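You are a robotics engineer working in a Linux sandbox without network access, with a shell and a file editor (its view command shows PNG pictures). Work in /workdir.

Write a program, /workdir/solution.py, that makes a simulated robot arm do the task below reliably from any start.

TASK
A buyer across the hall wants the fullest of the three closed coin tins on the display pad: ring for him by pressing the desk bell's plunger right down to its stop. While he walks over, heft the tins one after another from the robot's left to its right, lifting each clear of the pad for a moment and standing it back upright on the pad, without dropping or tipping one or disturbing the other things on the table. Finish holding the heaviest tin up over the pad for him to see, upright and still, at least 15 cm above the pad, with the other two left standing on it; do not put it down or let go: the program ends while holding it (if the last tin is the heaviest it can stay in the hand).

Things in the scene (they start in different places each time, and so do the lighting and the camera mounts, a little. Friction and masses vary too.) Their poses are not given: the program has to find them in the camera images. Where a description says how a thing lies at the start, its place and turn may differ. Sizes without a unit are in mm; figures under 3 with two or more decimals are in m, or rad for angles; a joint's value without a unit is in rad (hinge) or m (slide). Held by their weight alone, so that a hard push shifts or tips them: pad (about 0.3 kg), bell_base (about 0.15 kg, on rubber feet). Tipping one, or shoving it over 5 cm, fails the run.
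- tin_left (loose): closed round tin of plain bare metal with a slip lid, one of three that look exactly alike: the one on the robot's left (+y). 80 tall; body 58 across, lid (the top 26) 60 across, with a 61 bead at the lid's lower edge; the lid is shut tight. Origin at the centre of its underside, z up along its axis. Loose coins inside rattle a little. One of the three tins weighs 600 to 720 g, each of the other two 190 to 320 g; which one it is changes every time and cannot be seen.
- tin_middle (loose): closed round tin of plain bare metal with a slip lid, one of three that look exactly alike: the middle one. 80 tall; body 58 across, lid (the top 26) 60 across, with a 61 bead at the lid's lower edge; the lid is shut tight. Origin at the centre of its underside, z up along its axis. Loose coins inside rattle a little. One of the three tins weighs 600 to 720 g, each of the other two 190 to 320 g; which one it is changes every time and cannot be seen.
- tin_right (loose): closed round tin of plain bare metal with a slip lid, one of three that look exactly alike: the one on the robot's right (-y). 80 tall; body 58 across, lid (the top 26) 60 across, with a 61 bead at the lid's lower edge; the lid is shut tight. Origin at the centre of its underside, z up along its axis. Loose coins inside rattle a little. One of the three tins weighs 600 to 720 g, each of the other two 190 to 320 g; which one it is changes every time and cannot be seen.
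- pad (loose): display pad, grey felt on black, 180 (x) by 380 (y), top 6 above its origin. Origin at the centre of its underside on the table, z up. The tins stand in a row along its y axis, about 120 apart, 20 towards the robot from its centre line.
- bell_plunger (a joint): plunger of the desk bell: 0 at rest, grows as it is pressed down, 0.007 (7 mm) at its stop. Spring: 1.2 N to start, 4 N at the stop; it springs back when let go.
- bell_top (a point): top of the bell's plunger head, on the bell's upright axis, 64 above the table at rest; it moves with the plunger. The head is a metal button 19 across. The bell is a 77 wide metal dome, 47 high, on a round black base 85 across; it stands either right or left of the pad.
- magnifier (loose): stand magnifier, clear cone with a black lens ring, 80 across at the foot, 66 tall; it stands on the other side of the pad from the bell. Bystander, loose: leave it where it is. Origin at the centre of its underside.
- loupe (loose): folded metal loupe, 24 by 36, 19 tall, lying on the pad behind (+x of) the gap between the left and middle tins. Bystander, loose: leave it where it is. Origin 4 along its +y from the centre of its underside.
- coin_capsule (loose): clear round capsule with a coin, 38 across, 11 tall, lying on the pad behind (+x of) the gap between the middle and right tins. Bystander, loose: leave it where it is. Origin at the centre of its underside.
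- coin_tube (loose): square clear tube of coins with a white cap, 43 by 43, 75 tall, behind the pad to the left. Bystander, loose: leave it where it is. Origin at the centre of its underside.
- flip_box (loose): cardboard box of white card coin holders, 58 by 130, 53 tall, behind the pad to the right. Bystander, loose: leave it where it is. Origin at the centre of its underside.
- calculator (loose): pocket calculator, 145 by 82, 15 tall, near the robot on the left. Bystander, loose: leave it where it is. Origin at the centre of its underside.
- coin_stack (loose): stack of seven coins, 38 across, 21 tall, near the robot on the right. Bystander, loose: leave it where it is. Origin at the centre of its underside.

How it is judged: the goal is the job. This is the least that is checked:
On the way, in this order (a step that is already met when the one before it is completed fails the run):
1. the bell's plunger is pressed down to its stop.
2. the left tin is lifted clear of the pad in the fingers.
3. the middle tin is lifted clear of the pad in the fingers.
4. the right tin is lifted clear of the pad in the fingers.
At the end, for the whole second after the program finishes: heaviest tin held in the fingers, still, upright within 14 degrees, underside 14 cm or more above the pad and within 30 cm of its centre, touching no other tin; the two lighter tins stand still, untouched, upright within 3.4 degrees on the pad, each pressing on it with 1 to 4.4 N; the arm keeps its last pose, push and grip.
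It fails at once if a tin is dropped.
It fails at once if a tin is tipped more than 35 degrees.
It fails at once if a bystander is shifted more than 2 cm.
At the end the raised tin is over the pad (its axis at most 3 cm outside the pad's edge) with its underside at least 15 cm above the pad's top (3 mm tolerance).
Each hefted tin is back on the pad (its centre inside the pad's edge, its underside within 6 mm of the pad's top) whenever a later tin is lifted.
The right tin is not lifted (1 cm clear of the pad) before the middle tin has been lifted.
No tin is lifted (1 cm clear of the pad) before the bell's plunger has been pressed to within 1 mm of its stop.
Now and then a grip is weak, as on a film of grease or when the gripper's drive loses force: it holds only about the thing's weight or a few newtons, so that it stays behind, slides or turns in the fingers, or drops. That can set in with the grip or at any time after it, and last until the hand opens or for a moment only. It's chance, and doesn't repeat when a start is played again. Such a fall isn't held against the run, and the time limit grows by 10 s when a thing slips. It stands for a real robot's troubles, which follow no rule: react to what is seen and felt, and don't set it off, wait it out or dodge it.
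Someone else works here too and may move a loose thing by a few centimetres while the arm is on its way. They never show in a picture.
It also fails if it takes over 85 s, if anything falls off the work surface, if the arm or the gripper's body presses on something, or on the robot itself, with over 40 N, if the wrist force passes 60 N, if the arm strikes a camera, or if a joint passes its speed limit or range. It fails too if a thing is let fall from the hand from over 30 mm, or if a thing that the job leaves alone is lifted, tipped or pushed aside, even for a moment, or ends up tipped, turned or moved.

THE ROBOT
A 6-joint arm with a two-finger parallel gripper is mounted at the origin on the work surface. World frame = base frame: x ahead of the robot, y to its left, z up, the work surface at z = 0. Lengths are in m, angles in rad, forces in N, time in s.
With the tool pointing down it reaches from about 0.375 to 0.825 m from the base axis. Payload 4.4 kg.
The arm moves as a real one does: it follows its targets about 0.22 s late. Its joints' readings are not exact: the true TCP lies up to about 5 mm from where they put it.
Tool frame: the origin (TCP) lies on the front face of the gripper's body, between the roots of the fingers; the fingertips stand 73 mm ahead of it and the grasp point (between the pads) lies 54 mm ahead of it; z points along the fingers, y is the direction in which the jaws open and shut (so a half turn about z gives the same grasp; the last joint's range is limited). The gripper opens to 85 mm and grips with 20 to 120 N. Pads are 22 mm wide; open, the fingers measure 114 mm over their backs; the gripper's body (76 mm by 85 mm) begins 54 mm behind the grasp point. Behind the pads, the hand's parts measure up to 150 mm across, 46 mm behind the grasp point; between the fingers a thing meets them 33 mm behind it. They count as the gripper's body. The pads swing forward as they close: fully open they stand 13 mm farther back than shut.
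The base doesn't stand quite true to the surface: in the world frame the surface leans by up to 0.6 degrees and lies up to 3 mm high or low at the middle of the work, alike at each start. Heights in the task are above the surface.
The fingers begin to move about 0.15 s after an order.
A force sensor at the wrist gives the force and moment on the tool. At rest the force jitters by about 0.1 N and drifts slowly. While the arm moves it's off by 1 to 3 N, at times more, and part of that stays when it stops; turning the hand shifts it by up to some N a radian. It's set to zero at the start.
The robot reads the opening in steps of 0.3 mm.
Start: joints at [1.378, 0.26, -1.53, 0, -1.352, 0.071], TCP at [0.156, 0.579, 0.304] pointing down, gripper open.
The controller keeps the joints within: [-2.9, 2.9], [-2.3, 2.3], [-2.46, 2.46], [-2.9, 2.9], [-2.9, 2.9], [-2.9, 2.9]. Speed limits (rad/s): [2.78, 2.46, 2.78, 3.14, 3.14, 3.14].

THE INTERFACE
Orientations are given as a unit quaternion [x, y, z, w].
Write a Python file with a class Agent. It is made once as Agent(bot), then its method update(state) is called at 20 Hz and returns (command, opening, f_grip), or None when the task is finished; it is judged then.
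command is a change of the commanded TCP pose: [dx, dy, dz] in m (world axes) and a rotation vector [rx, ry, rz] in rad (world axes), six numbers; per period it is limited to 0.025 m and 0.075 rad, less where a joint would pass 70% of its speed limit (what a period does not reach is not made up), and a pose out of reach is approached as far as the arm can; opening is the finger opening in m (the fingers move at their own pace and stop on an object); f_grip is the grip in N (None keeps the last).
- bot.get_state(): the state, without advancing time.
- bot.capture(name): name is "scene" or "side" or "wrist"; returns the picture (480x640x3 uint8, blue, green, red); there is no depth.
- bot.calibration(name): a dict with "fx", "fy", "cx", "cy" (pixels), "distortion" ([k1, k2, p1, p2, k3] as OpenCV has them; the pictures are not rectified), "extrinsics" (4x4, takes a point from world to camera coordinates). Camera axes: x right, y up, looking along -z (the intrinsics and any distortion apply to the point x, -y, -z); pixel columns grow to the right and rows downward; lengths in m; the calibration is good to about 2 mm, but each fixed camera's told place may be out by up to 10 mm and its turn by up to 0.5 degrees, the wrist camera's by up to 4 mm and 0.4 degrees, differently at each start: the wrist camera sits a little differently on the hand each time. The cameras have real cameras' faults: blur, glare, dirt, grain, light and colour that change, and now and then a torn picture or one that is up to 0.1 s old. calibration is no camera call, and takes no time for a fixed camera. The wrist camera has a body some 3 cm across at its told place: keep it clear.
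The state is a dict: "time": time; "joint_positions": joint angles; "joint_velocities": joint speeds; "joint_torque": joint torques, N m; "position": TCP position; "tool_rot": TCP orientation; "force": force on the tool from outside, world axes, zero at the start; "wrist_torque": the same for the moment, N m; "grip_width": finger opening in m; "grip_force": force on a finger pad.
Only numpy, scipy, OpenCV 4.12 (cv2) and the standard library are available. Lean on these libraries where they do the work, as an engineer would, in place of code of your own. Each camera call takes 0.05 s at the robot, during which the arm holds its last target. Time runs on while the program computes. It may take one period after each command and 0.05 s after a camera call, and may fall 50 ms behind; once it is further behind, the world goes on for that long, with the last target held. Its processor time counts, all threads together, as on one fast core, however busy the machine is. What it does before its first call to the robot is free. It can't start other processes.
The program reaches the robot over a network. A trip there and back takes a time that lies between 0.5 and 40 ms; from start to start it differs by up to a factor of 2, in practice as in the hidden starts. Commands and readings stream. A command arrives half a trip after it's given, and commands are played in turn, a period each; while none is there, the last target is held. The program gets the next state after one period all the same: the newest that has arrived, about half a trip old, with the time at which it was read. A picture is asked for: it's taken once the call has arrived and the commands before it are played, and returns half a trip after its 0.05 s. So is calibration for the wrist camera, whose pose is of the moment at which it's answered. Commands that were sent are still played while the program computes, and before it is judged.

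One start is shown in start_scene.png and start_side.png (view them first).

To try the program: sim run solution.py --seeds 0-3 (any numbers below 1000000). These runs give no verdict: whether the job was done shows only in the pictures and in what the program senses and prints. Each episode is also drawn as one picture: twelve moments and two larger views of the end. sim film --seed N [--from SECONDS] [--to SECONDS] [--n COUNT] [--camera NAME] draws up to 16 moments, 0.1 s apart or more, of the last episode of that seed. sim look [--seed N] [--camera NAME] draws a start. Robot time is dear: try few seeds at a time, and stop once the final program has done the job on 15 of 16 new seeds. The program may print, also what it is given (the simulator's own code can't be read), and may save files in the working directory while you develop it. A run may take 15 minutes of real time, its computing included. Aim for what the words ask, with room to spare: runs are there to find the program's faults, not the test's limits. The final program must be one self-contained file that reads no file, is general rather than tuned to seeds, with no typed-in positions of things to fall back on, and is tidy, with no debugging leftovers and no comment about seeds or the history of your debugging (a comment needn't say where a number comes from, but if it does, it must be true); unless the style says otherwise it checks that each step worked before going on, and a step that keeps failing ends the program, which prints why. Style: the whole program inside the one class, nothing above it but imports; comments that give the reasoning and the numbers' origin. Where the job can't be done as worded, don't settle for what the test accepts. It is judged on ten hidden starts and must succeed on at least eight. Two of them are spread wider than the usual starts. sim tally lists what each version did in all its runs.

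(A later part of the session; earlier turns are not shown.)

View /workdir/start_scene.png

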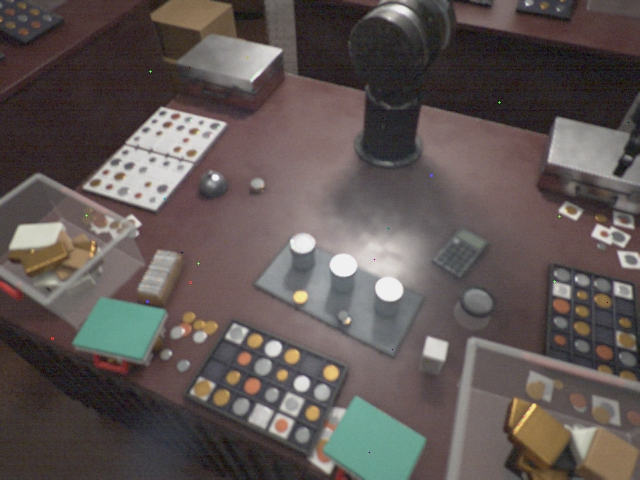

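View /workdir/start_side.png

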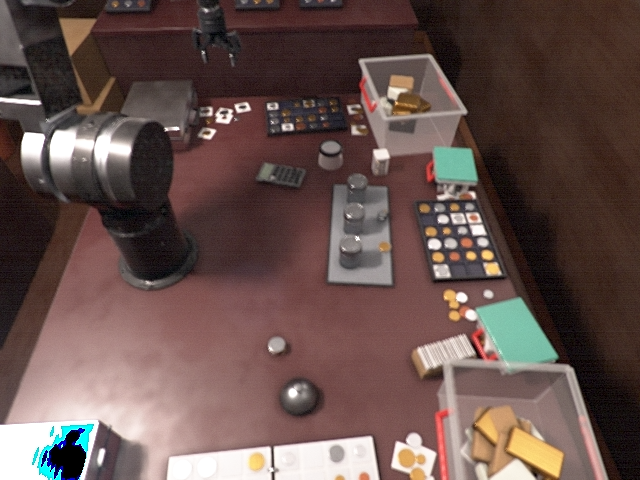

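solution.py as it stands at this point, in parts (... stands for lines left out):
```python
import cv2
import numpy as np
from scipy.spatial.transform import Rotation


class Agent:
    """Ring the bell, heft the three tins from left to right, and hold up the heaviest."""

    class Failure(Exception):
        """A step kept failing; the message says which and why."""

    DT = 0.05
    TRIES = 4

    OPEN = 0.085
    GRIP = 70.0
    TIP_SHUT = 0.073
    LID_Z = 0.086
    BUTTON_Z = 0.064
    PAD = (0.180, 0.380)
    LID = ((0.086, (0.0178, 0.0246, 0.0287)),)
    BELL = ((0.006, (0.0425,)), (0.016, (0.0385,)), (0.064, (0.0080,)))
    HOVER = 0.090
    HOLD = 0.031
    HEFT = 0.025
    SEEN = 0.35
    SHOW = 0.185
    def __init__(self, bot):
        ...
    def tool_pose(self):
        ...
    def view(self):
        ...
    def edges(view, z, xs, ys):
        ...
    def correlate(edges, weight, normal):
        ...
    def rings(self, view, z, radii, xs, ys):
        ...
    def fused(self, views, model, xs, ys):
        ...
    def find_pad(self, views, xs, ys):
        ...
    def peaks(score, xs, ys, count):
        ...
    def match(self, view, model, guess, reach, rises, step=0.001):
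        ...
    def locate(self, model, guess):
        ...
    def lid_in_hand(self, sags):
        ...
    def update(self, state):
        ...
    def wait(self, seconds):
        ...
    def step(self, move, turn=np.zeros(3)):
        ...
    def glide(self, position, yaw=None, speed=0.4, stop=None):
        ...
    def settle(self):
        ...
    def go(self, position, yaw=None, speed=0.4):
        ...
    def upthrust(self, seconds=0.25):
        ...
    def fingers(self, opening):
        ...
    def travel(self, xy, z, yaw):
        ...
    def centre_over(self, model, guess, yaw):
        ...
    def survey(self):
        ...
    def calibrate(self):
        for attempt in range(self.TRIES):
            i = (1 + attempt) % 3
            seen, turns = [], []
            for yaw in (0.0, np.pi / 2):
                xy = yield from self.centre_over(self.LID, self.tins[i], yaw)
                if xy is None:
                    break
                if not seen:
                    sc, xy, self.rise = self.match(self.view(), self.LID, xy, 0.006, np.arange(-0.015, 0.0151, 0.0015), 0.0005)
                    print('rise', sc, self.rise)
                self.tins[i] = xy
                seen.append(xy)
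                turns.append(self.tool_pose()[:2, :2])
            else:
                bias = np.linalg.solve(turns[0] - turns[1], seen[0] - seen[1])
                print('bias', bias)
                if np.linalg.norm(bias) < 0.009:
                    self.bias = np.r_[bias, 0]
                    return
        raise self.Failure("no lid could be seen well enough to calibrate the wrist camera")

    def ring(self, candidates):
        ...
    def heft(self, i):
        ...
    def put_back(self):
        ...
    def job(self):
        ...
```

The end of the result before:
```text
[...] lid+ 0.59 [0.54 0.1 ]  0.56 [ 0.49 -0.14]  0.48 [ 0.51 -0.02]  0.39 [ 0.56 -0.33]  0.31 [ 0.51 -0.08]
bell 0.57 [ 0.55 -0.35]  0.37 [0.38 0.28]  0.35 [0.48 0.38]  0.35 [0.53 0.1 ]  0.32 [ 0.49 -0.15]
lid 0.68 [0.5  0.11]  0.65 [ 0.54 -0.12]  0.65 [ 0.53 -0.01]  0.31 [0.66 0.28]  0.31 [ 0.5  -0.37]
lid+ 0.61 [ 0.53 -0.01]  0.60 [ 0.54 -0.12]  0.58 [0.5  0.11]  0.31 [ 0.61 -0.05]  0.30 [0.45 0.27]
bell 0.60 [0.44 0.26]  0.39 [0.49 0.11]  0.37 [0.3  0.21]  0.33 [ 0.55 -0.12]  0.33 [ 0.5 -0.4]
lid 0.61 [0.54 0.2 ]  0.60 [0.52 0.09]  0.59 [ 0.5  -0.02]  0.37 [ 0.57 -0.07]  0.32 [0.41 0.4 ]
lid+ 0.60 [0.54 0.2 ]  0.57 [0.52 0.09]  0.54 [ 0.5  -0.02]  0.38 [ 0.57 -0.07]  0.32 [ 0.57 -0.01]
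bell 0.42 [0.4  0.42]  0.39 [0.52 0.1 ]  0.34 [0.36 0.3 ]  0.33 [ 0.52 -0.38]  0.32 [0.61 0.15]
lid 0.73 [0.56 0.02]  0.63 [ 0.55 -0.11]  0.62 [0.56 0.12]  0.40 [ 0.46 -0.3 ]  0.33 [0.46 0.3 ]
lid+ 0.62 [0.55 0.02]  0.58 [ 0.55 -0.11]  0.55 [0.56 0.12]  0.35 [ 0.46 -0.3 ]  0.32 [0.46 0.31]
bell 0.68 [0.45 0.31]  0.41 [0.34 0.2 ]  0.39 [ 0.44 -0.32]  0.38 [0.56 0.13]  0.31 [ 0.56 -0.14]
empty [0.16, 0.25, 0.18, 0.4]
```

```bash
cd /workdir; cat > solution.py <<'E'
import cv2
import numpy as np
from scipy.spatial.transform import Rotation


class Agent:
    """Ring the bell, heft the three tins from left to right, and hold up the heaviest.

    Everything is found with the wrist camera. Bare metal has no steady colour or brightness,
    so things are recognised by outline alone: a picture is warped to the level plane in which
    an outline of known size lies, and the directions of its edges are compared with that
    outline's. The job is a generator that yields one motion command per period.
    """

    class Failure(Exception):
        """A step kept failing; the message says which and why."""

    DT = 0.05
    TRIES = 4

    # Sizes in m, from the task's description.
    PAD = (0.180, 0.380)
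    LID_Z = 0.086       # pad 6 mm + tin 80 mm
    BUTTON_Z = 0.064
    STROKE = 0.007      # the plunger's travel
    OPEN = 0.085
    TIP_SHUT = 0.073    # from the TCP to the shut fingertips

    # Outlines, as circles (height, radii) about an upright axis, the topmost last. Heights and
    # sizes are the description's where it gives them, the rest were read off wrist pictures.
    LID = ((LID_Z, (0.0177, 0.0243, 0.0287)),)      # two grooves and the rim
    BELL = ((0.006, (0.043,)), (0.022, (0.0385,)), (BUTTON_Z, (0.0065, 0.009)))
    LENS = ((0.066, (0.029, 0.036)),)               # the magnifier's ring
    # A match scores 1 if all its edges are there. Close up, the pad without a tin scored at
    # most 0.25, and a lid washed out by glare about 0.4.
    SEEN = 0.3

    # Heights of the TCP above a lid. The open fingertips stand 60 mm below the TCP.
    CLEAR = 0.095       # travelling: 35 mm to spare
    HOVER = 0.080       # last look: low, so that the tin has little time to be moved
    HOLD = 0.031        # gripping: 10 mm short of the palm, with 35 mm of tin between the pads
    # Lifts of a tin. One that slides out of a heft is standing again before it leaves the pads.
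    HEFT = 0.025
    SHOW = 0.180        # 30 mm more than asked

    # The pads swing forward as the grip builds and press a standing tin into the pad (measured:
    # 50 N at a grip of 70 N), so the harder grips are used only on a tin that is in the air.
    GRIP_LIGHT, GRIP_FIRM, GRIP_HARD = 30.0, 60.0, 100.0
    # The heavy tin outweighs the others by at least 280 g = 2.7 N; half of that is convincing.
    WEIGHT_GAP = 1.4

    def __init__(self, bot):
        cv2.setNumThreads(1)
        self.bot = bot
        self.state = bot.get_state()

        # The arm is at rest, so the camera's told pose gives its mount on the hand. Flipping
        # y and z turns the camera's axes into OpenCV's.
        cal = bot.calibration("wrist")
        k = np.array([[cal["fx"], 0, cal["cx"]], [0, cal["fy"], cal["cy"]], [0, 0, 1]])
        self.undistort = cv2.initUndistortRectifyMap(
            k, np.array(cal["distortion"]), None, k, (640, 480), cv2.CV_16SC2)
        self.pixel_from_tool = (k @ np.diag([1, -1, -1]) @ np.array(cal["extrinsics"])[:3]
                                @ self.tool_pose())

        # What is commanded.
        self.target = np.array(self.state["position"])
        self.target_rot = Rotation.from_quat(self.state["tool_rot"])
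        self.opening, self.grip = self.OPEN, self.GRIP_LIGHT

        # What survey() and calibrate() find.
        self.tins = self.bell_guesses = self.grasp_yaw = None
        self.table_z = 0.0          # the surface's height, as the arm and its camera see it
        self.bias = np.zeros(2)     # seen minus true place of a thing, along the tool's x and y

        # What grasp() notes about the tin in the hand.
        self.rest_z = self.tare = self.lid_score = self.lid_xy = None
        self.last_look = 0.0

        self.script = self.job()

    def update(self, state):
        self.state = state
        try:
            return next(self.script), self.opening, self.grip
        except StopIteration:
            return None
        except self.Failure as why:
            print(f"Stopped at {state['time']:.1f} s: {why}.")
            return None

    # ------------------------------------------------------------------ the job

    def job(self):
        yield from self.survey()
        yield from self.calibrate()
        yield from self.ring()

        weights = np.zeros(3)
        for i in range(3):
            weights[i] = yield from self.heft(i)
            if i < 2 or weights.argmax() != i:
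                yield from self.put_back()

        for _ in range(self.TRIES):
            i = weights.argmax()
            if not self.gripping():
                # Weighed anew, which confirms the choice.
                weights[i] = yield from self.heft(i)
            rival = max({0, 1, 2} - {i}, key=weights.__getitem__)
            convincing = weights[i] - weights[rival] > self.WEIGHT_GAP
            if convincing and (yield from self.show()):
                print(f"Holding up tin {i + 1} from the left; weights {weights.round(1)} N.")
                return
            yield from self.put_back()
            if not convincing:
                weights[rival] = yield from self.heft(rival)
                yield from self.put_back()
        raise self.Failure("the heaviest tin kept slipping, or none is clearly the heaviest "
                           f"(weights {weights.round(1)} N)")

    def survey(self):
        """Sweep the camera across the arm's reach; find the pad, the tins on it, and the bell.

        Adding up several views outvotes glare, and whatever lies at another height than the
        outline sought. A weak result gets a second sweep along another line.
        """
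        xs, ys = np.arange(0.25, 0.85, 0.0015), np.arange(-0.62, 0.62, 0.0015)
        views = []
        yield from self.rise_to(self.LID_Z + self.table_z + self.CLEAR)
        for x, z, direction in ((0.52, 0.44, 1), (0.47, 0.38, -1)):
            for y in direction * np.array([0.33, 0.11, -0.11, -0.33]):
                yield from self.go([x, y, z], 0.0)
                views.append(self.view())
            pad_score, pad_x, pad_y, yaw = self.find_pad(views, xs, ys)
            dx, dy = np.meshgrid(xs - pad_x, ys - pad_y, indexing="ij")
            across = dx * np.cos(yaw) + dy * np.sin(yaw)
            along = dy * np.cos(yaw) - dx * np.sin(yaw)

            # The tins stand about 120 mm apart, 20 mm on the near side of the pad's centre line.
            lids = self.fused(views, self.LID, xs, ys) * (abs(across + 0.020) < 0.050)
            tins = [self.peaks(lids * (abs(along - slot) < 0.055), xs, ys, 1)[0]
                    for slot in (0.120, 0.0, -0.120)]
            beside = (abs(across) < 0.28) & (abs(along) > self.PAD[1] / 2 + 0.015)
            bells = self.peaks(self.fused(views, self.BELL, xs, ys) * beside, xs, ys, 3)
            if min(pad_score, bells[0][0], *(score for score, _ in tins)) > 0.4:
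                break
        if pad_score < self.SEEN:
            raise self.Failure("the pad is not to be seen")
        self.tins = [xy for _, xy in tins]
        self.bell_guesses = [xy for _, xy in bells]
        # The jaws open across the row, where no other tin is in their way.
        self.grasp_yaw = yaw + np.pi / 2

    def calibrate(self):
        """Measure the surface's height and the error of the camera's mount, on a lid.

        The lid's apparent size gives the height. The mount's error turns with the hand while
        the lid stays put, so two looks a quarter turn apart tell the two apart.
        """
        for i in (1, 0, 2, 1):
            seen, axes = [], []
            for yaw in (0.0, np.pi / 2):
                xy = yield from self.centre_over(self.LID, self.tins[i], yaw, self.CLEAR)
                if xy is None:
                    break
                if not seen:
                    _, xy, self.table_z = self.match(
                        self.view(), self.LID, xy, 0.007, np.linspace(-0.018, 0.012, 21), 0.0005)
                self.tins[i] = xy
                seen.append(xy)
                axes.append(self.tool_pose()[:2, :2])
            else:
                bias = np.linalg.solve(axes[0] - axes[1], seen[0] - seen[1])
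                # The told errors add up to about 8 mm; well beyond that, the tin was moved.
                if np.linalg.norm(bias) < 0.012:
                    self.bias = bias
                    return
        raise self.Failure("no lid could be seen well enough to calibrate the wrist camera")

    def ring(self):
        """Look closely at the likeliest places of the bell, and press the one that is it."""
        for xy in self.bell_guesses:
            for _ in range(self.TRIES):
                # At yaw 0 the hand's narrow side faces the tall bins at the back of the table.
                xy = yield from self.centre_over(self.BELL, xy, 0.0, self.CLEAR)
                if xy is None or self.is_magnifier(xy):
                    break
                if (yield from self.press(xy)):
                    return
                print("The plunger was not felt going down to its stop; looking again.")
        raise self.Failure("the bell could not be found and pressed to its stop")

    def press(self, xy):
        """Press the plunger with the shut fingertips; true if spring and stop were both felt."""
        top = self.BUTTON_Z + self.table_z + self.TIP_SHUT
        self.opening = 0.0
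        yield from self.go([*xy, top + 0.011])
        yield from self.fingers(0.0)
        tare = yield from self.upthrust()

        # The spring gives 4 N at most, so 9 N is the stop. The arm runs on into it for about
        # 0.3 s (measured: 39 N at 8 mm/s), hence the crawl from the first touch on. The search
        # ends before fingertips that have missed would meet the dome, 10 mm below the stop.
        felt, push = [], 0.0
        while push < 9 and self.target[2] > top - self.STROKE - 0.009:
            yield self.step([0, 0, -self.DT * (0.003 if push > 0.9 else 0.009)])
            push = self.state["force"][2] - tare
            felt.append((self.state["position"][2], push))
        yield from self.wait(0.15)
        yield from self.glide([*xy, top + 0.022])
        yield from self.wait(0.2)
        yield from self.fingers(self.OPEN)

        z, force = np.array(felt).T
        spring = force[(z > z[-1] + 0.001) & (z < z[-1] + 0.005)]
        return push >= 9 and spring.size > 0 and 1 < np.median(spring) < 6

    def heft(self, i):
        """Lift tin i clear of the pad and return its weight in N; it stays in the hand."""
        for _ in range(self.TRIES):
            if not (yield from self.grasp(i)):
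                continue
            yield from self.go([*self.target[:2], self.rest_z + self.HEFT], speed=0.06)
            weight = self.tare - (yield from self.upthrust(0.4))
            # A tin that stayed behind would weigh only its drag on the pads, hence the look.
            if self.in_place():
                return weight
            print(f"Tin {i + 1} slipped while being hefted; gripping it anew.")
            yield from self.put_back()
        raise self.Failure(f"tin {i + 1} from the left could not be gripped and lifted")

    def grasp(self, i):
        """Look where tin i stands now and grip it from above; true if it is in the fingers."""
        xy = yield from self.centre_over(self.LID, self.tins[i], self.grasp_yaw, self.HOVER)
        if xy is None:
            print(f"Tin {i + 1} is not standing where it was; surveying again.")
            yield from self.survey()
            return False
        self.tins[i] = xy
        self.rest_z = self.LID_Z + self.table_z + self.HOLD
        free = self.state["force"][2]
        if not (yield from self.glide([*xy, self.rest_z], speed=0.07,
                                      stop=lambda: self.state["force"][2] - free > 6)):
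            yield self.step([0, 0, 0.02])   # takes back the command's lead over the arm
            return False
        yield from self.settle()
        self.tare = yield from self.upthrust()

        # The pads reach 11 mm to either side of the middle; a lid 6 mm off is safely on them.
        if not any(self.lid_centred() for _ in range(2)):
            return False
        yield from self.fingers(0.0)
        if not self.gripping():
            yield from self.fingers(self.OPEN)
            return False
        self.lid_score, self.lid_xy, _ = max(
            (self.lid_in_hand(self.lid_xy, 0.008, [0.0]) for _ in range(2)), key=lambda m: m[0])
        return True

    def show(self):
        """Raise the tin straight up from its place; true if it arrives firmly held."""
        def slipping():
            if not self.gripping() or self.state["grip_force"] < self.GRIP_LIGHT / 2:
                return True
            return self.look_due() and not self.in_place()

        self.grip = self.GRIP_FIRM
        if (yield from self.glide([*self.target[:2], self.rest_z + self.SHOW], speed=0.14,
                                  stop=slipping)):
            yield from self.settle()
            yield from self.wait(0.2)   # the coins come to rest, and the next look falls due
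            if not slipping():
                return True
        print("The grip gave way while the tin was being raised; gripping it anew.")
        if self.target[2] > self.rest_z + 2 * self.HEFT:
            self.grip = self.GRIP_HARD
        return False

    def put_back(self):
        """Stand the tin where it was taken from, allowing for how far it has slid, and let go."""
        def push():
            return self.state["force"][2] - self.tare

        sag = self.sag()
        floor = self.rest_z
        while self.gripping() and push() < 3 and self.target[2] > floor:
            if sag != 0 and self.look_due():
                sag = self.sag()
            # Slow down ahead of the expected touch. Unseen, the tin may hang by its last rim.
            touch = self.rest_z + (0.035 if sag is None else sag)
            if sag is not None:
                floor = max(floor, touch - 0.003)
            speed = np.clip(4 * (self.target[2] - touch), 0.007, 0.2)
            yield self.step([0, 0, -speed * self.DT])
        yield from self.settle()

        # The lightest tin weighs 1.9 N: while half of that hangs on the hand, it is not down.
        for _ in range(5):
            if not self.gripping() or (yield from self.upthrust(0.1)) - self.tare > -1:
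                break
            yield self.step([0, 0, -0.0007])
            yield from self.wait(0.25)
        yield from self.fingers(self.OPEN)
        self.grip = self.GRIP_LIGHT

    # ------------------------------------------------------------------ the tin in the hand

    def gripping(self):
        """Whether the fingers have stopped on something as wide as a tin (58 to 61 mm)."""
        return self.opening == 0 and 0.052 < self.state["grip_width"] < 0.066

    def lid_in_hand(self, guess, reach, sags):
        """Match the lid relative to the hand, at the given drops below where it was gripped.

        The picture is treated as if the hand were at the origin, pointing down, so that it
        does not matter whether the arm is moving.
        """
        view = self.view()[0], self.pixel_from_tool @ np.diag([1, -1, -1, 1])
        gripped = -self.LID_Z - self.HOLD
        score, xy, level = self.match(view, self.LID, guess, reach, gripped - np.array(sags))
        self.last_look = self.state["time"]
        return score, xy, round(gripped - level, 4)

    def lid_centred(self):
        """Whether a lid is seen midway between the open fingers. They hide part of it."""
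        middle = self.bias * [1, -1]
        score, self.lid_xy, _ = self.lid_in_hand(middle, 0.015, [0.0])
        return score > 0.6 * self.SEEN and np.linalg.norm(self.lid_xy - middle) < 0.006

    def sag(self):
        """How far the lid has slid down since it was gripped; None if it is not seen."""
        score, _, sag = self.lid_in_hand(self.lid_xy, 0.0005, np.arange(-0.002, 0.037, 0.002))
        return max(sag, 0) if score > 0.55 * self.lid_score else None

    def in_place(self):
        """Whether the tin sits as it was gripped. A bad look is repeated: it may be torn."""
        sags = (self.sag() for _ in range(2))
        return self.gripping() and any(sag is not None and sag < 0.005 for sag in sags)

    def look_due(self):
        return self.state["time"] - self.last_look > 0.19

    # ------------------------------------------------------------------ finding things

    def centre_over(self, model, guess, yaw, height):
        """Hover over a thing and return its place, or None if it is not to be seen there.

        Only a look from nearly straight above counts, as in calibrate(). If the thing is not
        seen, the camera steps aside, which moves the glare.
        """
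        z = model[-1][0] + self.table_z + height
        turn = Rotation.from_euler("z", yaw).as_matrix()[:2, :2]
        asides = [(0, 0), (0, 0), (-0.03, 0), (-0.02, 0.03), (-0.02, -0.03)]
        for _ in range(8):
            yield from self.travel(guess + turn @ asides[0], z + 0.02 * any(asides[0]), yaw)
            xy = self.locate(model, guess)
            if xy is None:
                asides.pop(0)
                if not asides:
                    break
            elif np.linalg.norm(xy - guess) < 0.012:
                return xy
            else:
                guess = xy
        return None

    def locate(self, model, guess):
        """The place of a thing within 5 cm of the guess, if two pictures agree on it."""
        error = self.tool_pose()[:2, :2] @ self.bias
        levels = self.table_z + np.array([-0.005, 0, 0.005])
        _, rough, level = self.match(self.view(), model, guess + error, 0.05, levels)
        view = self.view()
        score, xy, _ = self.match(view, model, rough, 0.006, [level], 0.0005)
        if score < self.SEEN or np.linalg.norm(xy - rough) > 0.003:
            return None
        # The place is taken at the calibrated height, for which the bias was measured.
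        return self.match(view, model, xy, 0.004, [self.table_z], 0.0005)[1] - error

    def is_magnifier(self, xy):
        """The magnifier's foot passes for the bell's base, but its lens ring fits far better."""
        view, levels = self.view(), self.table_z + np.array([-0.004, 0, 0.004])
        lens, bell = (self.match(view, m, xy, 0.02, levels)[0] for m in (self.LENS, self.BELL))
        return lens > bell + 0.08

    def match(self, view, model, guess, reach, levels, step=0.001):
        """The best (score, place, level) of an outline near a guess, over levels of its foot."""
        half = round((reach + max(max(radii) for _, radii in model)) / step) + 3
        offsets = np.arange(-half, half + 1) * step
        xs, ys = guess[0] + offsets, guess[1] + offsets
        near = (np.hypot(*np.meshgrid(offsets, offsets)) <= reach).astype(np.uint8)
        fits = []
        for level in levels:
            scores = [self.rings(view, z + level, radii, xs, ys)[0] for z, radii in model]
            _, score, _, (col, row) = cv2.minMaxLoc(np.mean(scores, axis=0), near)
            fits.append((score, np.array([xs[row], ys[col]]), level))
        return max(fits, key=lambda fit: fit[0])

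    def fused(self, views, model, xs, ys):
        """An outline's score all over the grid, averaged over the views that see each place."""
        total = 0
        for z, radii in model:
            scores, seen = zip(*(self.rings(view, z, radii, xs, ys) for view in views))
            # Before calibration the views disagree by some 5 mm: each may count 3 cells off.
            spread = sum(cv2.dilate(score, np.ones((7, 7))) for score in scores)
            total += spread / np.maximum(sum(seen), 2)   # a single view counts half
        return total / len(model)

    def find_pad(self, views, xs, ys):
        """The (score, x, y, yaw) of the pad, by its black border, on a grid 3 times coarser."""
        *parts, seen = np.sum([self.edges(view, 0.0, xs, ys) for view in views], axis=0)
        edges = [cv2.resize(part / np.maximum(seen, 1), None, fx=1 / 3, fy=1 / 3,
                            interpolation=cv2.INTER_AREA) for part in parts]
        step = 3 * (xs[1] - xs[0])
        n = int(np.hypot(*self.PAD) / 2 / step) + 2
        x, y = np.mgrid[-n:n + 1, -n:n + 1] * step
        fits = []
        for yaw in np.radians(np.arange(-44, 45, 2)):
            past_side = abs(x * np.cos(yaw) + y * np.sin(yaw)) - self.PAD[0] / 2
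            past_end = abs(y * np.cos(yaw) - x * np.sin(yaw)) - self.PAD[1] / 2
            border = np.exp(-((np.maximum(past_side, past_end) + 0.003) / step) ** 2)
            scores = self.correlate(edges, border, yaw + (past_end > past_side) * np.pi / 2)
            _, score, _, (col, row) = cv2.minMaxLoc(scores)
            fits.append((score, xs[0] + row * step, ys[0] + col * step, yaw))
        return max(fits)

    @staticmethod
    def peaks(scores, xs, ys, count):
        """The best (score, place) pairs of a grid, at least 6 cm apart."""
        found = []
        for _ in range(count):
            _, score, _, (col, row) = cv2.minMaxLoc(scores)
            found.append((score, np.array([xs[row], ys[col]])))
            cv2.circle(scores, (col, row), int(0.06 / (xs[1] - xs[0])), -1, cv2.FILLED)
        return found

    def rings(self, view, z, radii, xs, ys):
        """The score of concentric circles at height z for each grid point, and what is seen."""
        step = xs[1] - xs[0]
        n = int(max(radii) / step) + 3
        x, y = np.mgrid[-n:n + 1, -n:n + 1]
        outline = sum(np.exp(-(np.hypot(x, y) - radius / step) ** 2) / radius for radius in radii)
        *edges, seen = self.edges(view, z, xs, ys)
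        return self.correlate(edges, outline, np.arctan2(y, x)), seen

    @staticmethod
    def correlate(edges, outline, normal):
        """The mean along an outline of cos(2 * angle between an edge's normal and its own)."""
        outline = outline / outline.sum()
        return sum(cv2.filter2D(part, -1, (outline * wave(2 * normal)).astype(np.float32),
                                borderType=cv2.BORDER_CONSTANT)
                   for part, wave in zip(edges, (np.cos, np.sin)))

    @staticmethod
    def edges(view, z, xs, ys):
        """Edge directions in the plane at height z, as (cos, sin) of twice their angle, and a
        mask of what the view covers. Doubling makes dark-on-light equal to light-on-dark.
        """
        image, projection = view
        step = xs[1] - xs[0]
        warp = projection @ [[0, step, xs[0]], [step, 0, ys[0]], [0, 0, z], [0, 0, 1]]
        size, flags = (len(ys), len(xs)), cv2.WARP_INVERSE_MAP | cv2.INTER_LINEAR
        top = cv2.warpPerspective(image, warp, size, flags=flags, borderMode=cv2.BORDER_REPLICATE)
        seen = cv2.warpPerspective(np.ones(image.shape[:2], np.float32), warp, size, flags=flags)
        top = cv2.GaussianBlur(top.astype(np.float32), (0, 0), 0.7)
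        gx, gy = cv2.Sobel(top, -1, 0, 1, scale=1 / 8), cv2.Sobel(top, -1, 1, 0, scale=1 / 8)
        xx, yy, xy = (cv2.transform(g, np.full((1, 3), 1 / 3)) for g in (gx * gx, gy * gy, gx * gy))
        # Every edge well above the picture's grain (its median slope) counts alike.
        weight = seen / (xx + yy + 4 + 4 * np.median((xx + yy)[::4, ::4]))
        return (xx - yy) * weight, 2 * xy * weight, seen

    def view(self):
        """An undistorted wrist picture and its projection from world to pixels."""
        image = cv2.remap(self.bot.capture("wrist"), *self.undistort, cv2.INTER_LINEAR)
        return image, self.pixel_from_tool @ np.linalg.inv(self.tool_pose())

    def tool_pose(self):
        pose = np.eye(4)
        pose[:3, :3] = Rotation.from_quat(self.state["tool_rot"]).as_matrix()
        pose[:3, 3] = self.state["position"]
        return pose

    # ------------------------------------------------------------------ moving and feeling

    def travel(self, xy, z, yaw):
        """Go to a hovering pose: up first, and over the tins' heads if it is far."""
        level = z
        if np.linalg.norm(xy - self.target[:2]) > 0.06:
            level = max(z, self.LID_Z + self.table_z + self.CLEAR)
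        yield from self.rise_to(level)
        if level > z:
            yield from self.glide([*xy, level], yaw)
        yield from self.go([*xy, z], yaw)

    def rise_to(self, z):
        if self.target[2] < z - 0.002:
            yield from self.glide([*self.target[:2], z])

    def go(self, position, yaw=None, speed=0.4):
        yield from self.glide(position, yaw, speed)
        yield from self.settle()

    def glide(self, position, yaw=None, speed=0.4, stop=lambda: False):
        """Move the target smoothly along a line, tool down; false if stop() cut it short.

        The cubic peaks at 1.5 times its mean speed. 0.4 m/s and 1.3 rad/s are below the limits
        of a period (0.5 and 1.5), beyond which commands would be lost; 1.2 m/s^2 is gentle.
        """
        move, turn = np.array(position) - self.target, np.zeros(3)
        if yaw is not None:
            turn = (Rotation.from_euler("xz", [np.pi, yaw]) * self.target_rot.inv()).as_rotvec()
        distance = np.linalg.norm(move)
        seconds = max(1.5 * distance / speed, 1.5 * np.linalg.norm(turn) / 1.3,
                      np.sqrt(6 * distance / 1.2))
        u = np.linspace(0, 1, int(seconds / self.DT) + 2)
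        for share in np.diff(u * u * (3 - 2 * u)):
            if stop():
                return False
            yield self.step(move * share, turn * share)
        return True

    def step(self, move, turn=(0, 0, 0)):
        """One period's command, booked onto the target."""
        self.target = self.target + move
        self.target_rot = Rotation.from_rotvec(turn) * self.target_rot
        return np.r_[move, turn]

    def settle(self):
        """Wait out the arm's lag of 0.22 s, and then until it is at rest."""
        yield from self.wait(0.3)
        for _ in range(14):
            if np.abs(self.state["joint_velocities"]).max() < 0.012:
                # At rest it is within 2 mm of its target, unless that was out of reach.
                if np.linalg.norm(self.state["position"] - self.target) > 0.006:
                    self.target = np.array(self.state["position"])
                return
            yield np.zeros(6)

    def fingers(self, opening):
        """Order an opening, and wait until the fingers (0.15 s late) have stopped."""
        self.opening = opening
        yield from self.wait(0.25)
        for _ in range(20):
            width = self.state["grip_width"]
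            yield from self.wait(0.1)
            if abs(self.state["grip_width"] - width) < 0.0005:
                return

    def upthrust(self, seconds=0.25):
        """The mean upward force on the tool, with the arm held still."""
        readings = []
        for _ in range(round(seconds / self.DT)):
            yield np.zeros(6)
            readings.append(self.state["force"][2])
        return np.mean(readings)

    def wait(self, seconds):
        for _ in range(round(seconds / self.DT)):
            yield np.zeros(6)
E
cat > wrap.txt <<'E'

import pickle as _pk, time as _tm
np.set_printoptions(precision=4,suppress=True,linewidth=200)
_Base=Agent
class Agent(_Base):
    def __init__(s,bot):
        s._log=[];s._views=[];s._ev=[]
        super().__init__(bot)
    def ev(s,*a): s._ev.append('%.2f '%s.state['time']+' '.join(map(str,a)))
    def view(s):
        v=super().view(); s._views.append((s.state,v)); return v
    def match(s,view,model,guess,reach,levels,step=.001):
        r=super().match(view,model,guess,reach,levels,step)
        s.ev('match',{id(s.LID):'lid',id(s.BELL):'bell',id(s.LENS):'lens'}[id(model)],'reach',reach,'score %.2f'%r[0],r[1],'d',((r[1]-guess)*1000).round(1),'lvl %.4f'%(r[2] if r[2]>-.05 else -s.LID_Z-s.HOLD-r[2])); return r
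    def peaks(s,*a):
        r=_Base.peaks(*a); s.ev('peaks',[(round(v,2),p) for v,p in r]); return r
    def find_pad(s,*a):
        r=super().find_pad(*a); s.ev('pad',np.array(r)); return r
    def heft(s,i):
        w=yield from super().heft(i); s.ev('weight',i,round(w,2)); return w
    def press(s,xy):
        t=len(s._log);r=yield from super().press(xy); L=[l[0] for l in s._log[t:]]
        print('press',r,'peak %.1f'%max(l['force'][2] for l in L),'stop err %.1f'%(1000*(min(l['position'][2] for l in L)-(s.table_z+.057+.073)))); return r
    def update(s,st):
        s._log.append((st,s.target.copy(),s.opening))
        try: r=super().update(st)
        except Exception:
            import traceback; print(traceback.format_exc()); r=None
        if r is None:
            n='/workdir/data/r_%d.pkl'%(_tm.time_ns()//1000%10**10); print(n,'bias',s.bias,'table %.4f'%s.table_z,'lift %.3f'%(st['position'][2]-(s.rest_z or 0)))
            _pk.dump(dict(log=s._log,views=s._views,P=s.pixel_from_tool,ev=s._ev),open(n,'wb'))
        return r
E
cat > ev.py <<'E'
import sys,pickle
print('\n'.join(pickle.load(open(sys.argv[1],'rb'))['ev']))
E
cat solution.py wrap.txt > dev.py; sim run dev.py --seeds 2-5
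```

```text
seed 2: ran (61.43 s, 0.84 s of it while the program computed)
  peaks (forces smoothed over 0.04 s; joint_speed as a share of its limit): {'wrist_N': 31.69, 'joint_speed': 0.39}
  printed:
    press True peak 15.0 stop err 4.1
    Holding up tin 1 from the left; weights [5.9 2.2 2.8] N.
    /workdir/data/r_4628611143.pkl bias [-0.0037  0.0008] table -0.0075 lift 0.180
seed 3: stopped at 61.37 s: the program stopped with an error, or used up its computing time (61.37 s, 0.73 s of it while the program computed)
  peaks (forces smoothed over 0.04 s; joint_speed as a share of its limit): {'wrist_N': 27.36, 'joint_speed': 0.6}
  printed:
    Traceback (most recent call last):
      File "/workdir/dev.py", line 590, in update
        _pk.dump(dict(log=s._log,views=s._views,P=s.pixel_from_tool,ev=s._ev),open(n,'wb'))
        ~~~~~~~~^^^^^^^^^^^^^^^^^^^^^^^^^^^^^^^^^^^^^^^^^^^^^^^^^^^^^^^^^^^^^^^^^^^^^^^^^^^
    OSError: [Errno 27] File too large
    press True peak 14.6 stop err -3.3
    Holding up tin 2 from the left; weights [1.7 6.6 2.8] N.
    /workdir/data/r_4639642874.pkl bias [-0.002  -0.0005] table -0.0060 lift 0.180
seed 4: ran (51.6 s, 1.26 s of it while the program computed)
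  peaks (forces smoothed over 0.04 s; joint_speed as a share of its limit): {'wrist_N': 26.21, 'joint_speed': 0.56}
  printed:
    press True peak 14.8 stop err 7.3
    Stopped at 50.1 s: tin 2 from the left could not be gripped and lifted.
    /workdir/data/r_4606894011.pkl bias [-0.0017 -0.0013] table -0.0165 lift 0.001
seed 5: ran (61.79 s, 0.82 s of it while the program computed)
  peaks (forces smoothed over 0.04 s; joint_speed as a share of its limit): {'wrist_N': 27.3, 'joint_speed': 0.54}
  printed:
    press True peak 17.0 stop err 3.6
    Holding up tin 1 from the left; weights [6.9 2.3 2.9] N.
    /workdir/data/r_4633151539.pkl bias [0.001  0.0005] table -0.0120 lift 0.180
seed 2 drawn, picture: /workdir/pics/film_13_2.png
seed 3 drawn, picture: /workdir/pics/film_13_3.png
seed 4 drawn, picture: /workdir/pics/film_13_4.png
seed 5 drawn, picture: /workdir/pics/film_13_5.png
4 run
```

```bash
cd /workdir; python3 ev.py data/r_4606894011.pkl; python3 ev.py data/r_4628611143.pkl; ls -la data; rm data/r_4639642874.pkl
```

```text
7.40 pad [ 0.6869  0.538   0.091  -0.1745]
7.40 peaks [(0.68, array([0.547 , 0.2155]))]
7.40 peaks [(0.6, array([0.523 , 0.0925]))]
7.40 peaks [(0.55, array([ 0.499, -0.017]))]
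7.40 peaks [(0.65, array([0.3985, 0.427 ])), (0.44, array([ 0.508 , -0.3875])), (0.35, array([ 0.6895, -0.3005]))]
11.10 match lid reach 0.05 score 0.61 [0.526  0.0915] d [ 3. -1.] lvl 0.0000
11.10 match lid reach 0.006 score 0.46 [0.5305 0.092 ] d [4.5 0.5] lvl 0.0000
11.63 match lid reach 0.05 score 0.59 [0.527  0.0915] d [ 4. -1.] lvl 0.0000
11.63 match lid reach 0.006 score 0.46 [0.5305 0.0925] d [3.5 1. ] lvl 0.0000
12.92 match lid reach 0.05 score 0.59 [0.528  0.0915] d [ 5. -1.] lvl 0.0000
12.92 match lid reach 0.006 score 0.48 [0.529 0.094] d [1.  2.5] lvl 0.0000
12.92 match lid reach 0.004 score 0.47 [0.5295 0.0945] d [0.5 0.5] lvl 0.0000
12.92 match lid reach 0.007 score 0.69 [0.524 0.096] d [-5.5  1.5] lvl -0.0165
15.65 match lid reach 0.05 score 0.57 [0.524 0.095] d [ 0. -1.] lvl -0.0115
15.65 match lid reach 0.006 score 0.69 [0.5245 0.0945] d [ 0.5 -0.5] lvl -0.0115
15.65 match lid reach 0.004 score 0.63 [0.5245 0.093 ] d [ 0.  -1.5] lvl -0.0165
18.58 match bell reach 0.05 score 0.63 [0.3978 0.4333] d [1. 5.] lvl -0.0115
18.58 match bell reach 0.006 score 0.50 [0.3983 0.4333] d [0.5 0. ] lvl -0.0115
18.58 match bell reach 0.004 score 0.47 [0.3958 0.4338] d [-2.5  0.5] lvl -0.0165
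18.58 match lens reach 0.02 score 0.51 [0.4125 0.4275] d [15. -5.] lvl -0.0205
18.58 match bell reach 0.02 score 0.59 [0.3975 0.4325] d [0. 0.] lvl -0.0125
26.76 match lid reach 0.05 score 0.59 [0.5385 0.21  ] d [-7. -4.] lvl -0.0115
26.76 match lid reach 0.006 score 0.69 [0.5395 0.21  ] d [1. 0.] lvl -0.0115
26.76 match lid reach 0.004 score 0.62 [0.5385 0.2085] d [-1.  -1.5] lvl -0.0165
28.64 match lid reach 0.015 score 0.28 [ 0.0053 -0.0007] d [ 7. -2.] lvl 0.0000
28.64 match lid reach 0.015 score 0.27 [ 0.0053 -0.0007] d [ 7. -2.] lvl 0.0000
30.07 match lid reach 0.05 score 0.55 [0.5385 0.2105] d [0. 2.] lvl -0.0115
30.07 match lid reach 0.006 score 0.69 [0.539  0.2105] d [0.5 0. ] lvl -0.0115
30.07 match lid reach 0.004 score 0.62 [0.539  0.2085] d [ 0. -2.] lvl -0.0165
31.96 match lid reach 0.015 score 0.28 [0.0033 0.0003] d [ 5. -1.] lvl 0.0000
32.60 match lid reach 0.008 score 0.24 [0.0093 0.0003] d [6. 0.] lvl 0.0000
32.60 match lid reach 0.008 score 0.24 [0.0093 0.0003] d [6. 0.] lvl 0.0000
34.23 match lid reach 0.0005 score 0.22 [0.0093 0.0003] d [0. 0.] lvl 0.0000
34.23 weight 0 2.03
34.23 match lid reach 0.0005 score 0.21 [0.0093 0.0003] d [0. 0.] lvl 0.0000
38.37 match lid reach 0.05 score 0.49 [0.524  0.0945] d [1. 3.] lvl -0.0115
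38.37 match lid reach 0.006 score 0.63 [0.5245 0.0945] d [0.5 0. ] lvl -0.0115
38.37 match lid reach 0.004 score 0.56 [0.524 0.093] d [-0.5 -1.5] lvl -0.0165
40.25 match lid reach 0.015 score 0.27 [ 0.0063 -0.0017] d [ 8. -3.] lvl 0.0000
40.25 match lid reach 0.015 score 0.28 [ 0.0063 -0.0007] d [ 8. -2.] lvl 0.0000
41.63 match lid reach 0.05 score 0.49 [0.524 0.095] d [0. 2.] lvl -0.0115
41.63 match lid reach 0.006 score 0.63 [0.525 0.094] d [ 1. -1.] lvl -0.0115
41.63 match lid reach 0.004 score 0.54 [0.5245 0.0925] d [-0.5 -1.5] lvl -0.0165
43.52 match lid reach 0.015 score 0.26 [ 0.0063 -0.0007] d [ 8. -2.] lvl 0.0000
43.52 match lid reach 0.015 score 0.27 [ 0.0063 -0.0007] d [ 8. -2.] lvl 0.0000
44.90 match lid reach 0.05 score 0.47 [0.5245 0.0945] d [0. 2.] lvl -0.0115
44.90 match lid reach 0.006 score 0.64 [0.525 0.094] d [ 0.5 -0.5] lvl -0.0115
44.90 match lid reach 0.004 score 0.56 [0.5245 0.0925] d [-0.5 -1.5] lvl -0.0165
46.78 match lid reach 0.015 score 0.26 [ 0.0063 -0.0007] d [ 8. -2.] lvl 0.0000
46.78 match lid reach 0.015 score 0.27 [ 0.0063 -0.0007] d [ 8. -2.] lvl 0.0000
48.22 match lid reach 0.05 score 0.49 [0.5245 0.0945] d [0. 2.] lvl -0.0115
48.22 match lid reach 0.006 score 0.64 [0.5245 0.0945] d [0. 0.] lvl -0.0115
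48.22 match lid reach 0.004 score 0.55 [0.5245 0.0925] d [ 0. -2.] lvl -0.0165
50.10 match lid reach 0.015 score 0.27 [0.0063 0.0003] d [ 8. -1.] lvl 0.0000
50.10 match lid reach 0.015 score 0.27 [ 0.0063 -0.0007] d [ 8. -2.] lvl 0.0000
7.56 pad [ 0.6483  0.5335 -0.026  -0.1745]
7.56 peaks [(0.55, array([0.5365, 0.1015]))]
7.56 peaks [(0.52, array([ 0.511 , -0.0155]))]
7.56 peaks [(0.6, array([ 0.4945, -0.1355]))]
7.56 peaks [(0.61, array([ 0.5515, -0.338 ])), (0.51, array([0.3565, 0.277 ])), (0.47, array([0.478 , 0.3805]))]
10.54 match lid reach 0.05 score 0.57 [ 0.511  -0.0155] d [0. 0.] lvl -0.0050
10.54 match lid reach 0.006 score 0.59 [ 0.511  -0.0165] d [ 0. -1.] lvl -0.0050
10.54 match lid reach 0.004 score 0.45 [ 0.5135 -0.017 ] d [ 2.5 -0.5] lvl 0.0000
10.54 match lid reach 0.007 score 0.63 [ 0.51  -0.016] d [-3.5  1. ] lvl -0.0075
13.32 match lid reach 0.05 score 0.61 [ 0.514 -0.018] d [ 4. -2.] lvl -0.0075
13.32 match lid reach 0.006 score 0.61 [ 0.5145 -0.019 ] d [ 0.5 -1. ] lvl -0.0075
13.32 match lid reach 0.004 score 0.60 [ 0.5145 -0.019 ] d [0. 0.] lvl -0.0075
16.15 match bell reach 0.05 score 0.32 [ 0.5508 -0.3458] d [ 3. -7.] lvl -0.0125
16.15 match bell reach 0.006 score 0.25 [ 0.5503 -0.3458] d [-0.5  0. ] lvl -0.0125
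16.69 match bell reach 0.05 score 0.31 [ 0.5518 -0.3457] d [ 4. -7.] lvl -0.0075
16.69 match bell reach 0.006 score 0.27 [ 0.5513 -0.3457] d [-0.5  0. ] lvl -0.0075
18.02 match bell reach 0.05 score 0.53 [ 0.5518 -0.3457] d [ 4. -7.] lvl -0.0025
18.02 match bell reach 0.006 score 0.41 [ 0.5518 -0.3452] d [0.  0.5] lvl -0.0025
18.02 match bell reach 0.004 score 0.43 [ 0.5508 -0.3457] d [-1.  -0.5] lvl -0.0075
18.02 match lens reach 0.02 score 0.47 [ 0.5635 -0.351 ] d [ 9. -6.] lvl -0.0035
18.02 match bell reach 0.02 score 0.47 [ 0.5505 -0.346 ] d [-4. -1.] lvl -0.0075
26.85 match lid reach 0.05 score 0.63 [0.5396 0.0977] d [3. 0.] lvl -0.0125
26.85 match lid reach 0.006 score 0.67 [0.5391 0.0972] d [-0.5 -0.5] lvl -0.0125
26.85 match lid reach 0.004 score 0.69 [0.5396 0.0997] d [0.5 2.5] lvl -0.0075
28.73 match lid reach 0.015 score 0.48 [-0.0027 -0.0008] d [1. 0.] lvl 0.0000
29.38 match lid reach 0.008 score 0.43 [-0.0027  0.0002] d [0. 1.] lvl 0.0000
29.38 match lid reach 0.008 score 0.43 [-0.0027  0.0002] d [0. 1.] lvl 0.0000
31.02 match lid reach 0.0005 score 0.43 [-0.0027  0.0002] d [0. 0.] lvl 0.0000
31.02 weight 0 6.39
31.02 match lid reach 0.0005 score 0.43 [-0.0027  0.0002] d [0. 0.] lvl 0.0000
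35.15 match lid reach 0.05 score 0.67 [ 0.5136 -0.0178] d [-1.  5.] lvl -0.0075
35.15 match lid reach 0.006 score 0.65 [ 0.5131 -0.0188] d [-0.5 -1. ] lvl -0.0075
35.15 match lid reach 0.004 score 0.63 [ 0.5131 -0.0188] d [0. 0.] lvl -0.0075
37.03 match lid reach 0.015 score 0.50 [-0.0037 -0.0008] d [0. 0.] lvl 0.0000
37.68 match lid reach 0.008 score 0.46 [-0.0027  0.0002] d [1. 1.] lvl 0.0000
37.68 match lid reach 0.008 score 0.46 [-0.0027  0.0002] d [1. 1.] lvl 0.0000
39.32 match lid reach 0.0005 score 0.43 [-0.0027  0.0002] d [0. 0.] lvl 0.0000
39.32 weight 1 2.22
39.32 match lid reach 0.0005 score 0.42 [-0.0027  0.0002] d [0. 0.] lvl 0.0000
43.50 match lid reach 0.05 score 0.68 [ 0.4966 -0.1393] d [2. 0.] lvl -0.0125
43.50 match lid reach 0.006 score 0.54 [ 0.4966 -0.1398] d [ 0.  -0.5] lvl -0.0125
43.50 match lid reach 0.004 score 0.61 [ 0.4976 -0.1383] d [1.  1.5] lvl -0.0075
45.33 match lid reach 0.015 score 0.51 [-0.0017  0.0002] d [2. 1.] lvl 0.0000
45.98 match lid reach 0.008 score 0.46 [-0.0027  0.0002] d [-1.  0.] lvl 0.0000
45.98 match lid reach 0.008 score 0.46 [-0.0027  0.0002] d [-1.  0.] lvl 0.0000
47.61 match lid reach 0.0005 score 0.44 [-0.0027  0.0002] d [0. 0.] lvl 0.0000
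47.61 weight 2 2.79
47.61 match lid reach 0.0005 score 0.45 [-0.0027  0.0002] d [0. 0.] lvl 0.0000
52.04 match lid reach 0.05 score 0.64 [0.5386 0.0977] d [-1. -2.] lvl -0.0125
52.04 match lid reach 0.006 score 0.67 [0.5386 0.0972] d [ 0.  -0.5] lvl -0.0125
52.04 match lid reach 0.004 score 0.69 [0.5386 0.0997] d [0.  2.5] lvl -0.0075
53.92 match lid reach 0.015 score 0.50 [-0.0027 -0.0008] d [1. 0.] lvl 0.0000
54.58 match lid reach 0.008 score 0.43 [-0.0027  0.0002] d [0. 1.] lvl 0.0000
54.58 match lid reach 0.008 score 0.44 [-0.0027  0.0002] d [0. 1.] lvl 0.0000
56.21 match lid reach 0.0005 score 0.42 [-0.0027  0.0002] d [0. 0.] lvl 0.0020
56.21 weight 0 5.92
56.40 match lid reach 0.0005 score 0.42 [-0.0027  0.0002] d [0. 0.] lvl 0.0020
56.59 match lid reach 0.0005 score 0.41 [-0.0027  0.0002] d [0. 0.] lvl 0.0020
56.79 match lid reach 0.0005 score 0.41 [-0.0027  0.0002] d [0. 0.] lvl 0.0020
56.99 match lid reach 0.0005 score 0.42 [-0.0027  0.0002] d [0. 0.] lvl 0.0000
57.18 match lid reach 0.0005 score 0.42 [-0.0027  0.0002] d [0. 0.] lvl 0.0020
57.38 match lid reach 0.0005 score 0.42 [-0.0027  0.0002] d [0. 0.] lvl 0.0020
57.57 match lid reach 0.0005 score 0.43 [-0.0027  0.0002] d [0. 0.] lvl 0.0020
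57.77 match lid reach 0.0005 score 0.43 [-0.0027  0.0002] d [0. 0.] lvl 0.0020
57.97 match lid reach 0.0005 score 0.43 [-0.0027  0.0002] d [0. 0.] lvl 0.0020
58.16 match lid reach 0.0005 score 0.43 [-0.0027  0.0002] d [0. 0.] lvl 0.0000
58.35 match lid reach 0.0005 score 0.43 [-0.0027  0.0002] d [0. 0.] lvl 0.0020
58.54 match lid reach 0.0005 score 0.43 [-0.0027  0.0002] d [0. 0.] lvl 0.0000
58.74 match lid reach 0.0005 score 0.43 [-0.0027  0.0002] d [0. 0.] lvl 0.0000
58.94 match lid reach 0.0005 score 0.40 [-0.0027  0.0002] d [0. 0.] lvl 0.0020
59.13 match lid reach 0.0005 score 0.43 [-0.0027  0.0002] d [0. 0.] lvl 0.0000
59.33 match lid reach 0.0005 score 0.43 [-0.0027  0.0002] d [0. 0.] lvl 0.0020
60.02 match lid reach 0.0005 score 0.42 [-0.0027  0.0002] d [0. 0.] lvl 0.0000
total 363648
drwxr-xr-x 2 agent agent     4096 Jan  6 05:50 .
drwxr-xr-x 4 agent agent     4096 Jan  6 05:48 ..
-rw-r--r-- 1 agent agent 13970932 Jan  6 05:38 p1_1799213932347502778.pkl
-rw-r--r-- 1 agent agent 13970932 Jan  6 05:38 p1_1799213932355379293.pkl
-rw-r--r-- 1 agent agent 13970932 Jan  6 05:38 p1_1799213932727568583.pkl
-rw-r--r-- 1 agent agent 13970932 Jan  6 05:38 p1_1799213933019406141.pkl
-rw-r--r-- 1 agent agent 13970932 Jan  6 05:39 p1_1799213951395706669.pkl
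-rw-r--r-- 1 agent agent 13970932 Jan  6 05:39 p1_1799213951782492149.pkl
-rw-r--r-- 1 agent agent 29108838 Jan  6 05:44 r_4267170596.pkl
-rw-r--r-- 1 agent agent 33842356 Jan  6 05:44 r_4281268339.pkl
-rw-r--r-- 1 agent agent 40159384 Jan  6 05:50 r_4606894011.pkl
-rw-r--r-- 1 agent agent 55929882 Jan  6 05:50 r_4628611143.pkl
-rw-r--r-- 1 agent agent 62379469 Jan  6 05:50 r_4633151539.pkl
-rw-r--r-- 1 agent agent 67108864 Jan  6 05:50 r_4639642874.pkl
```

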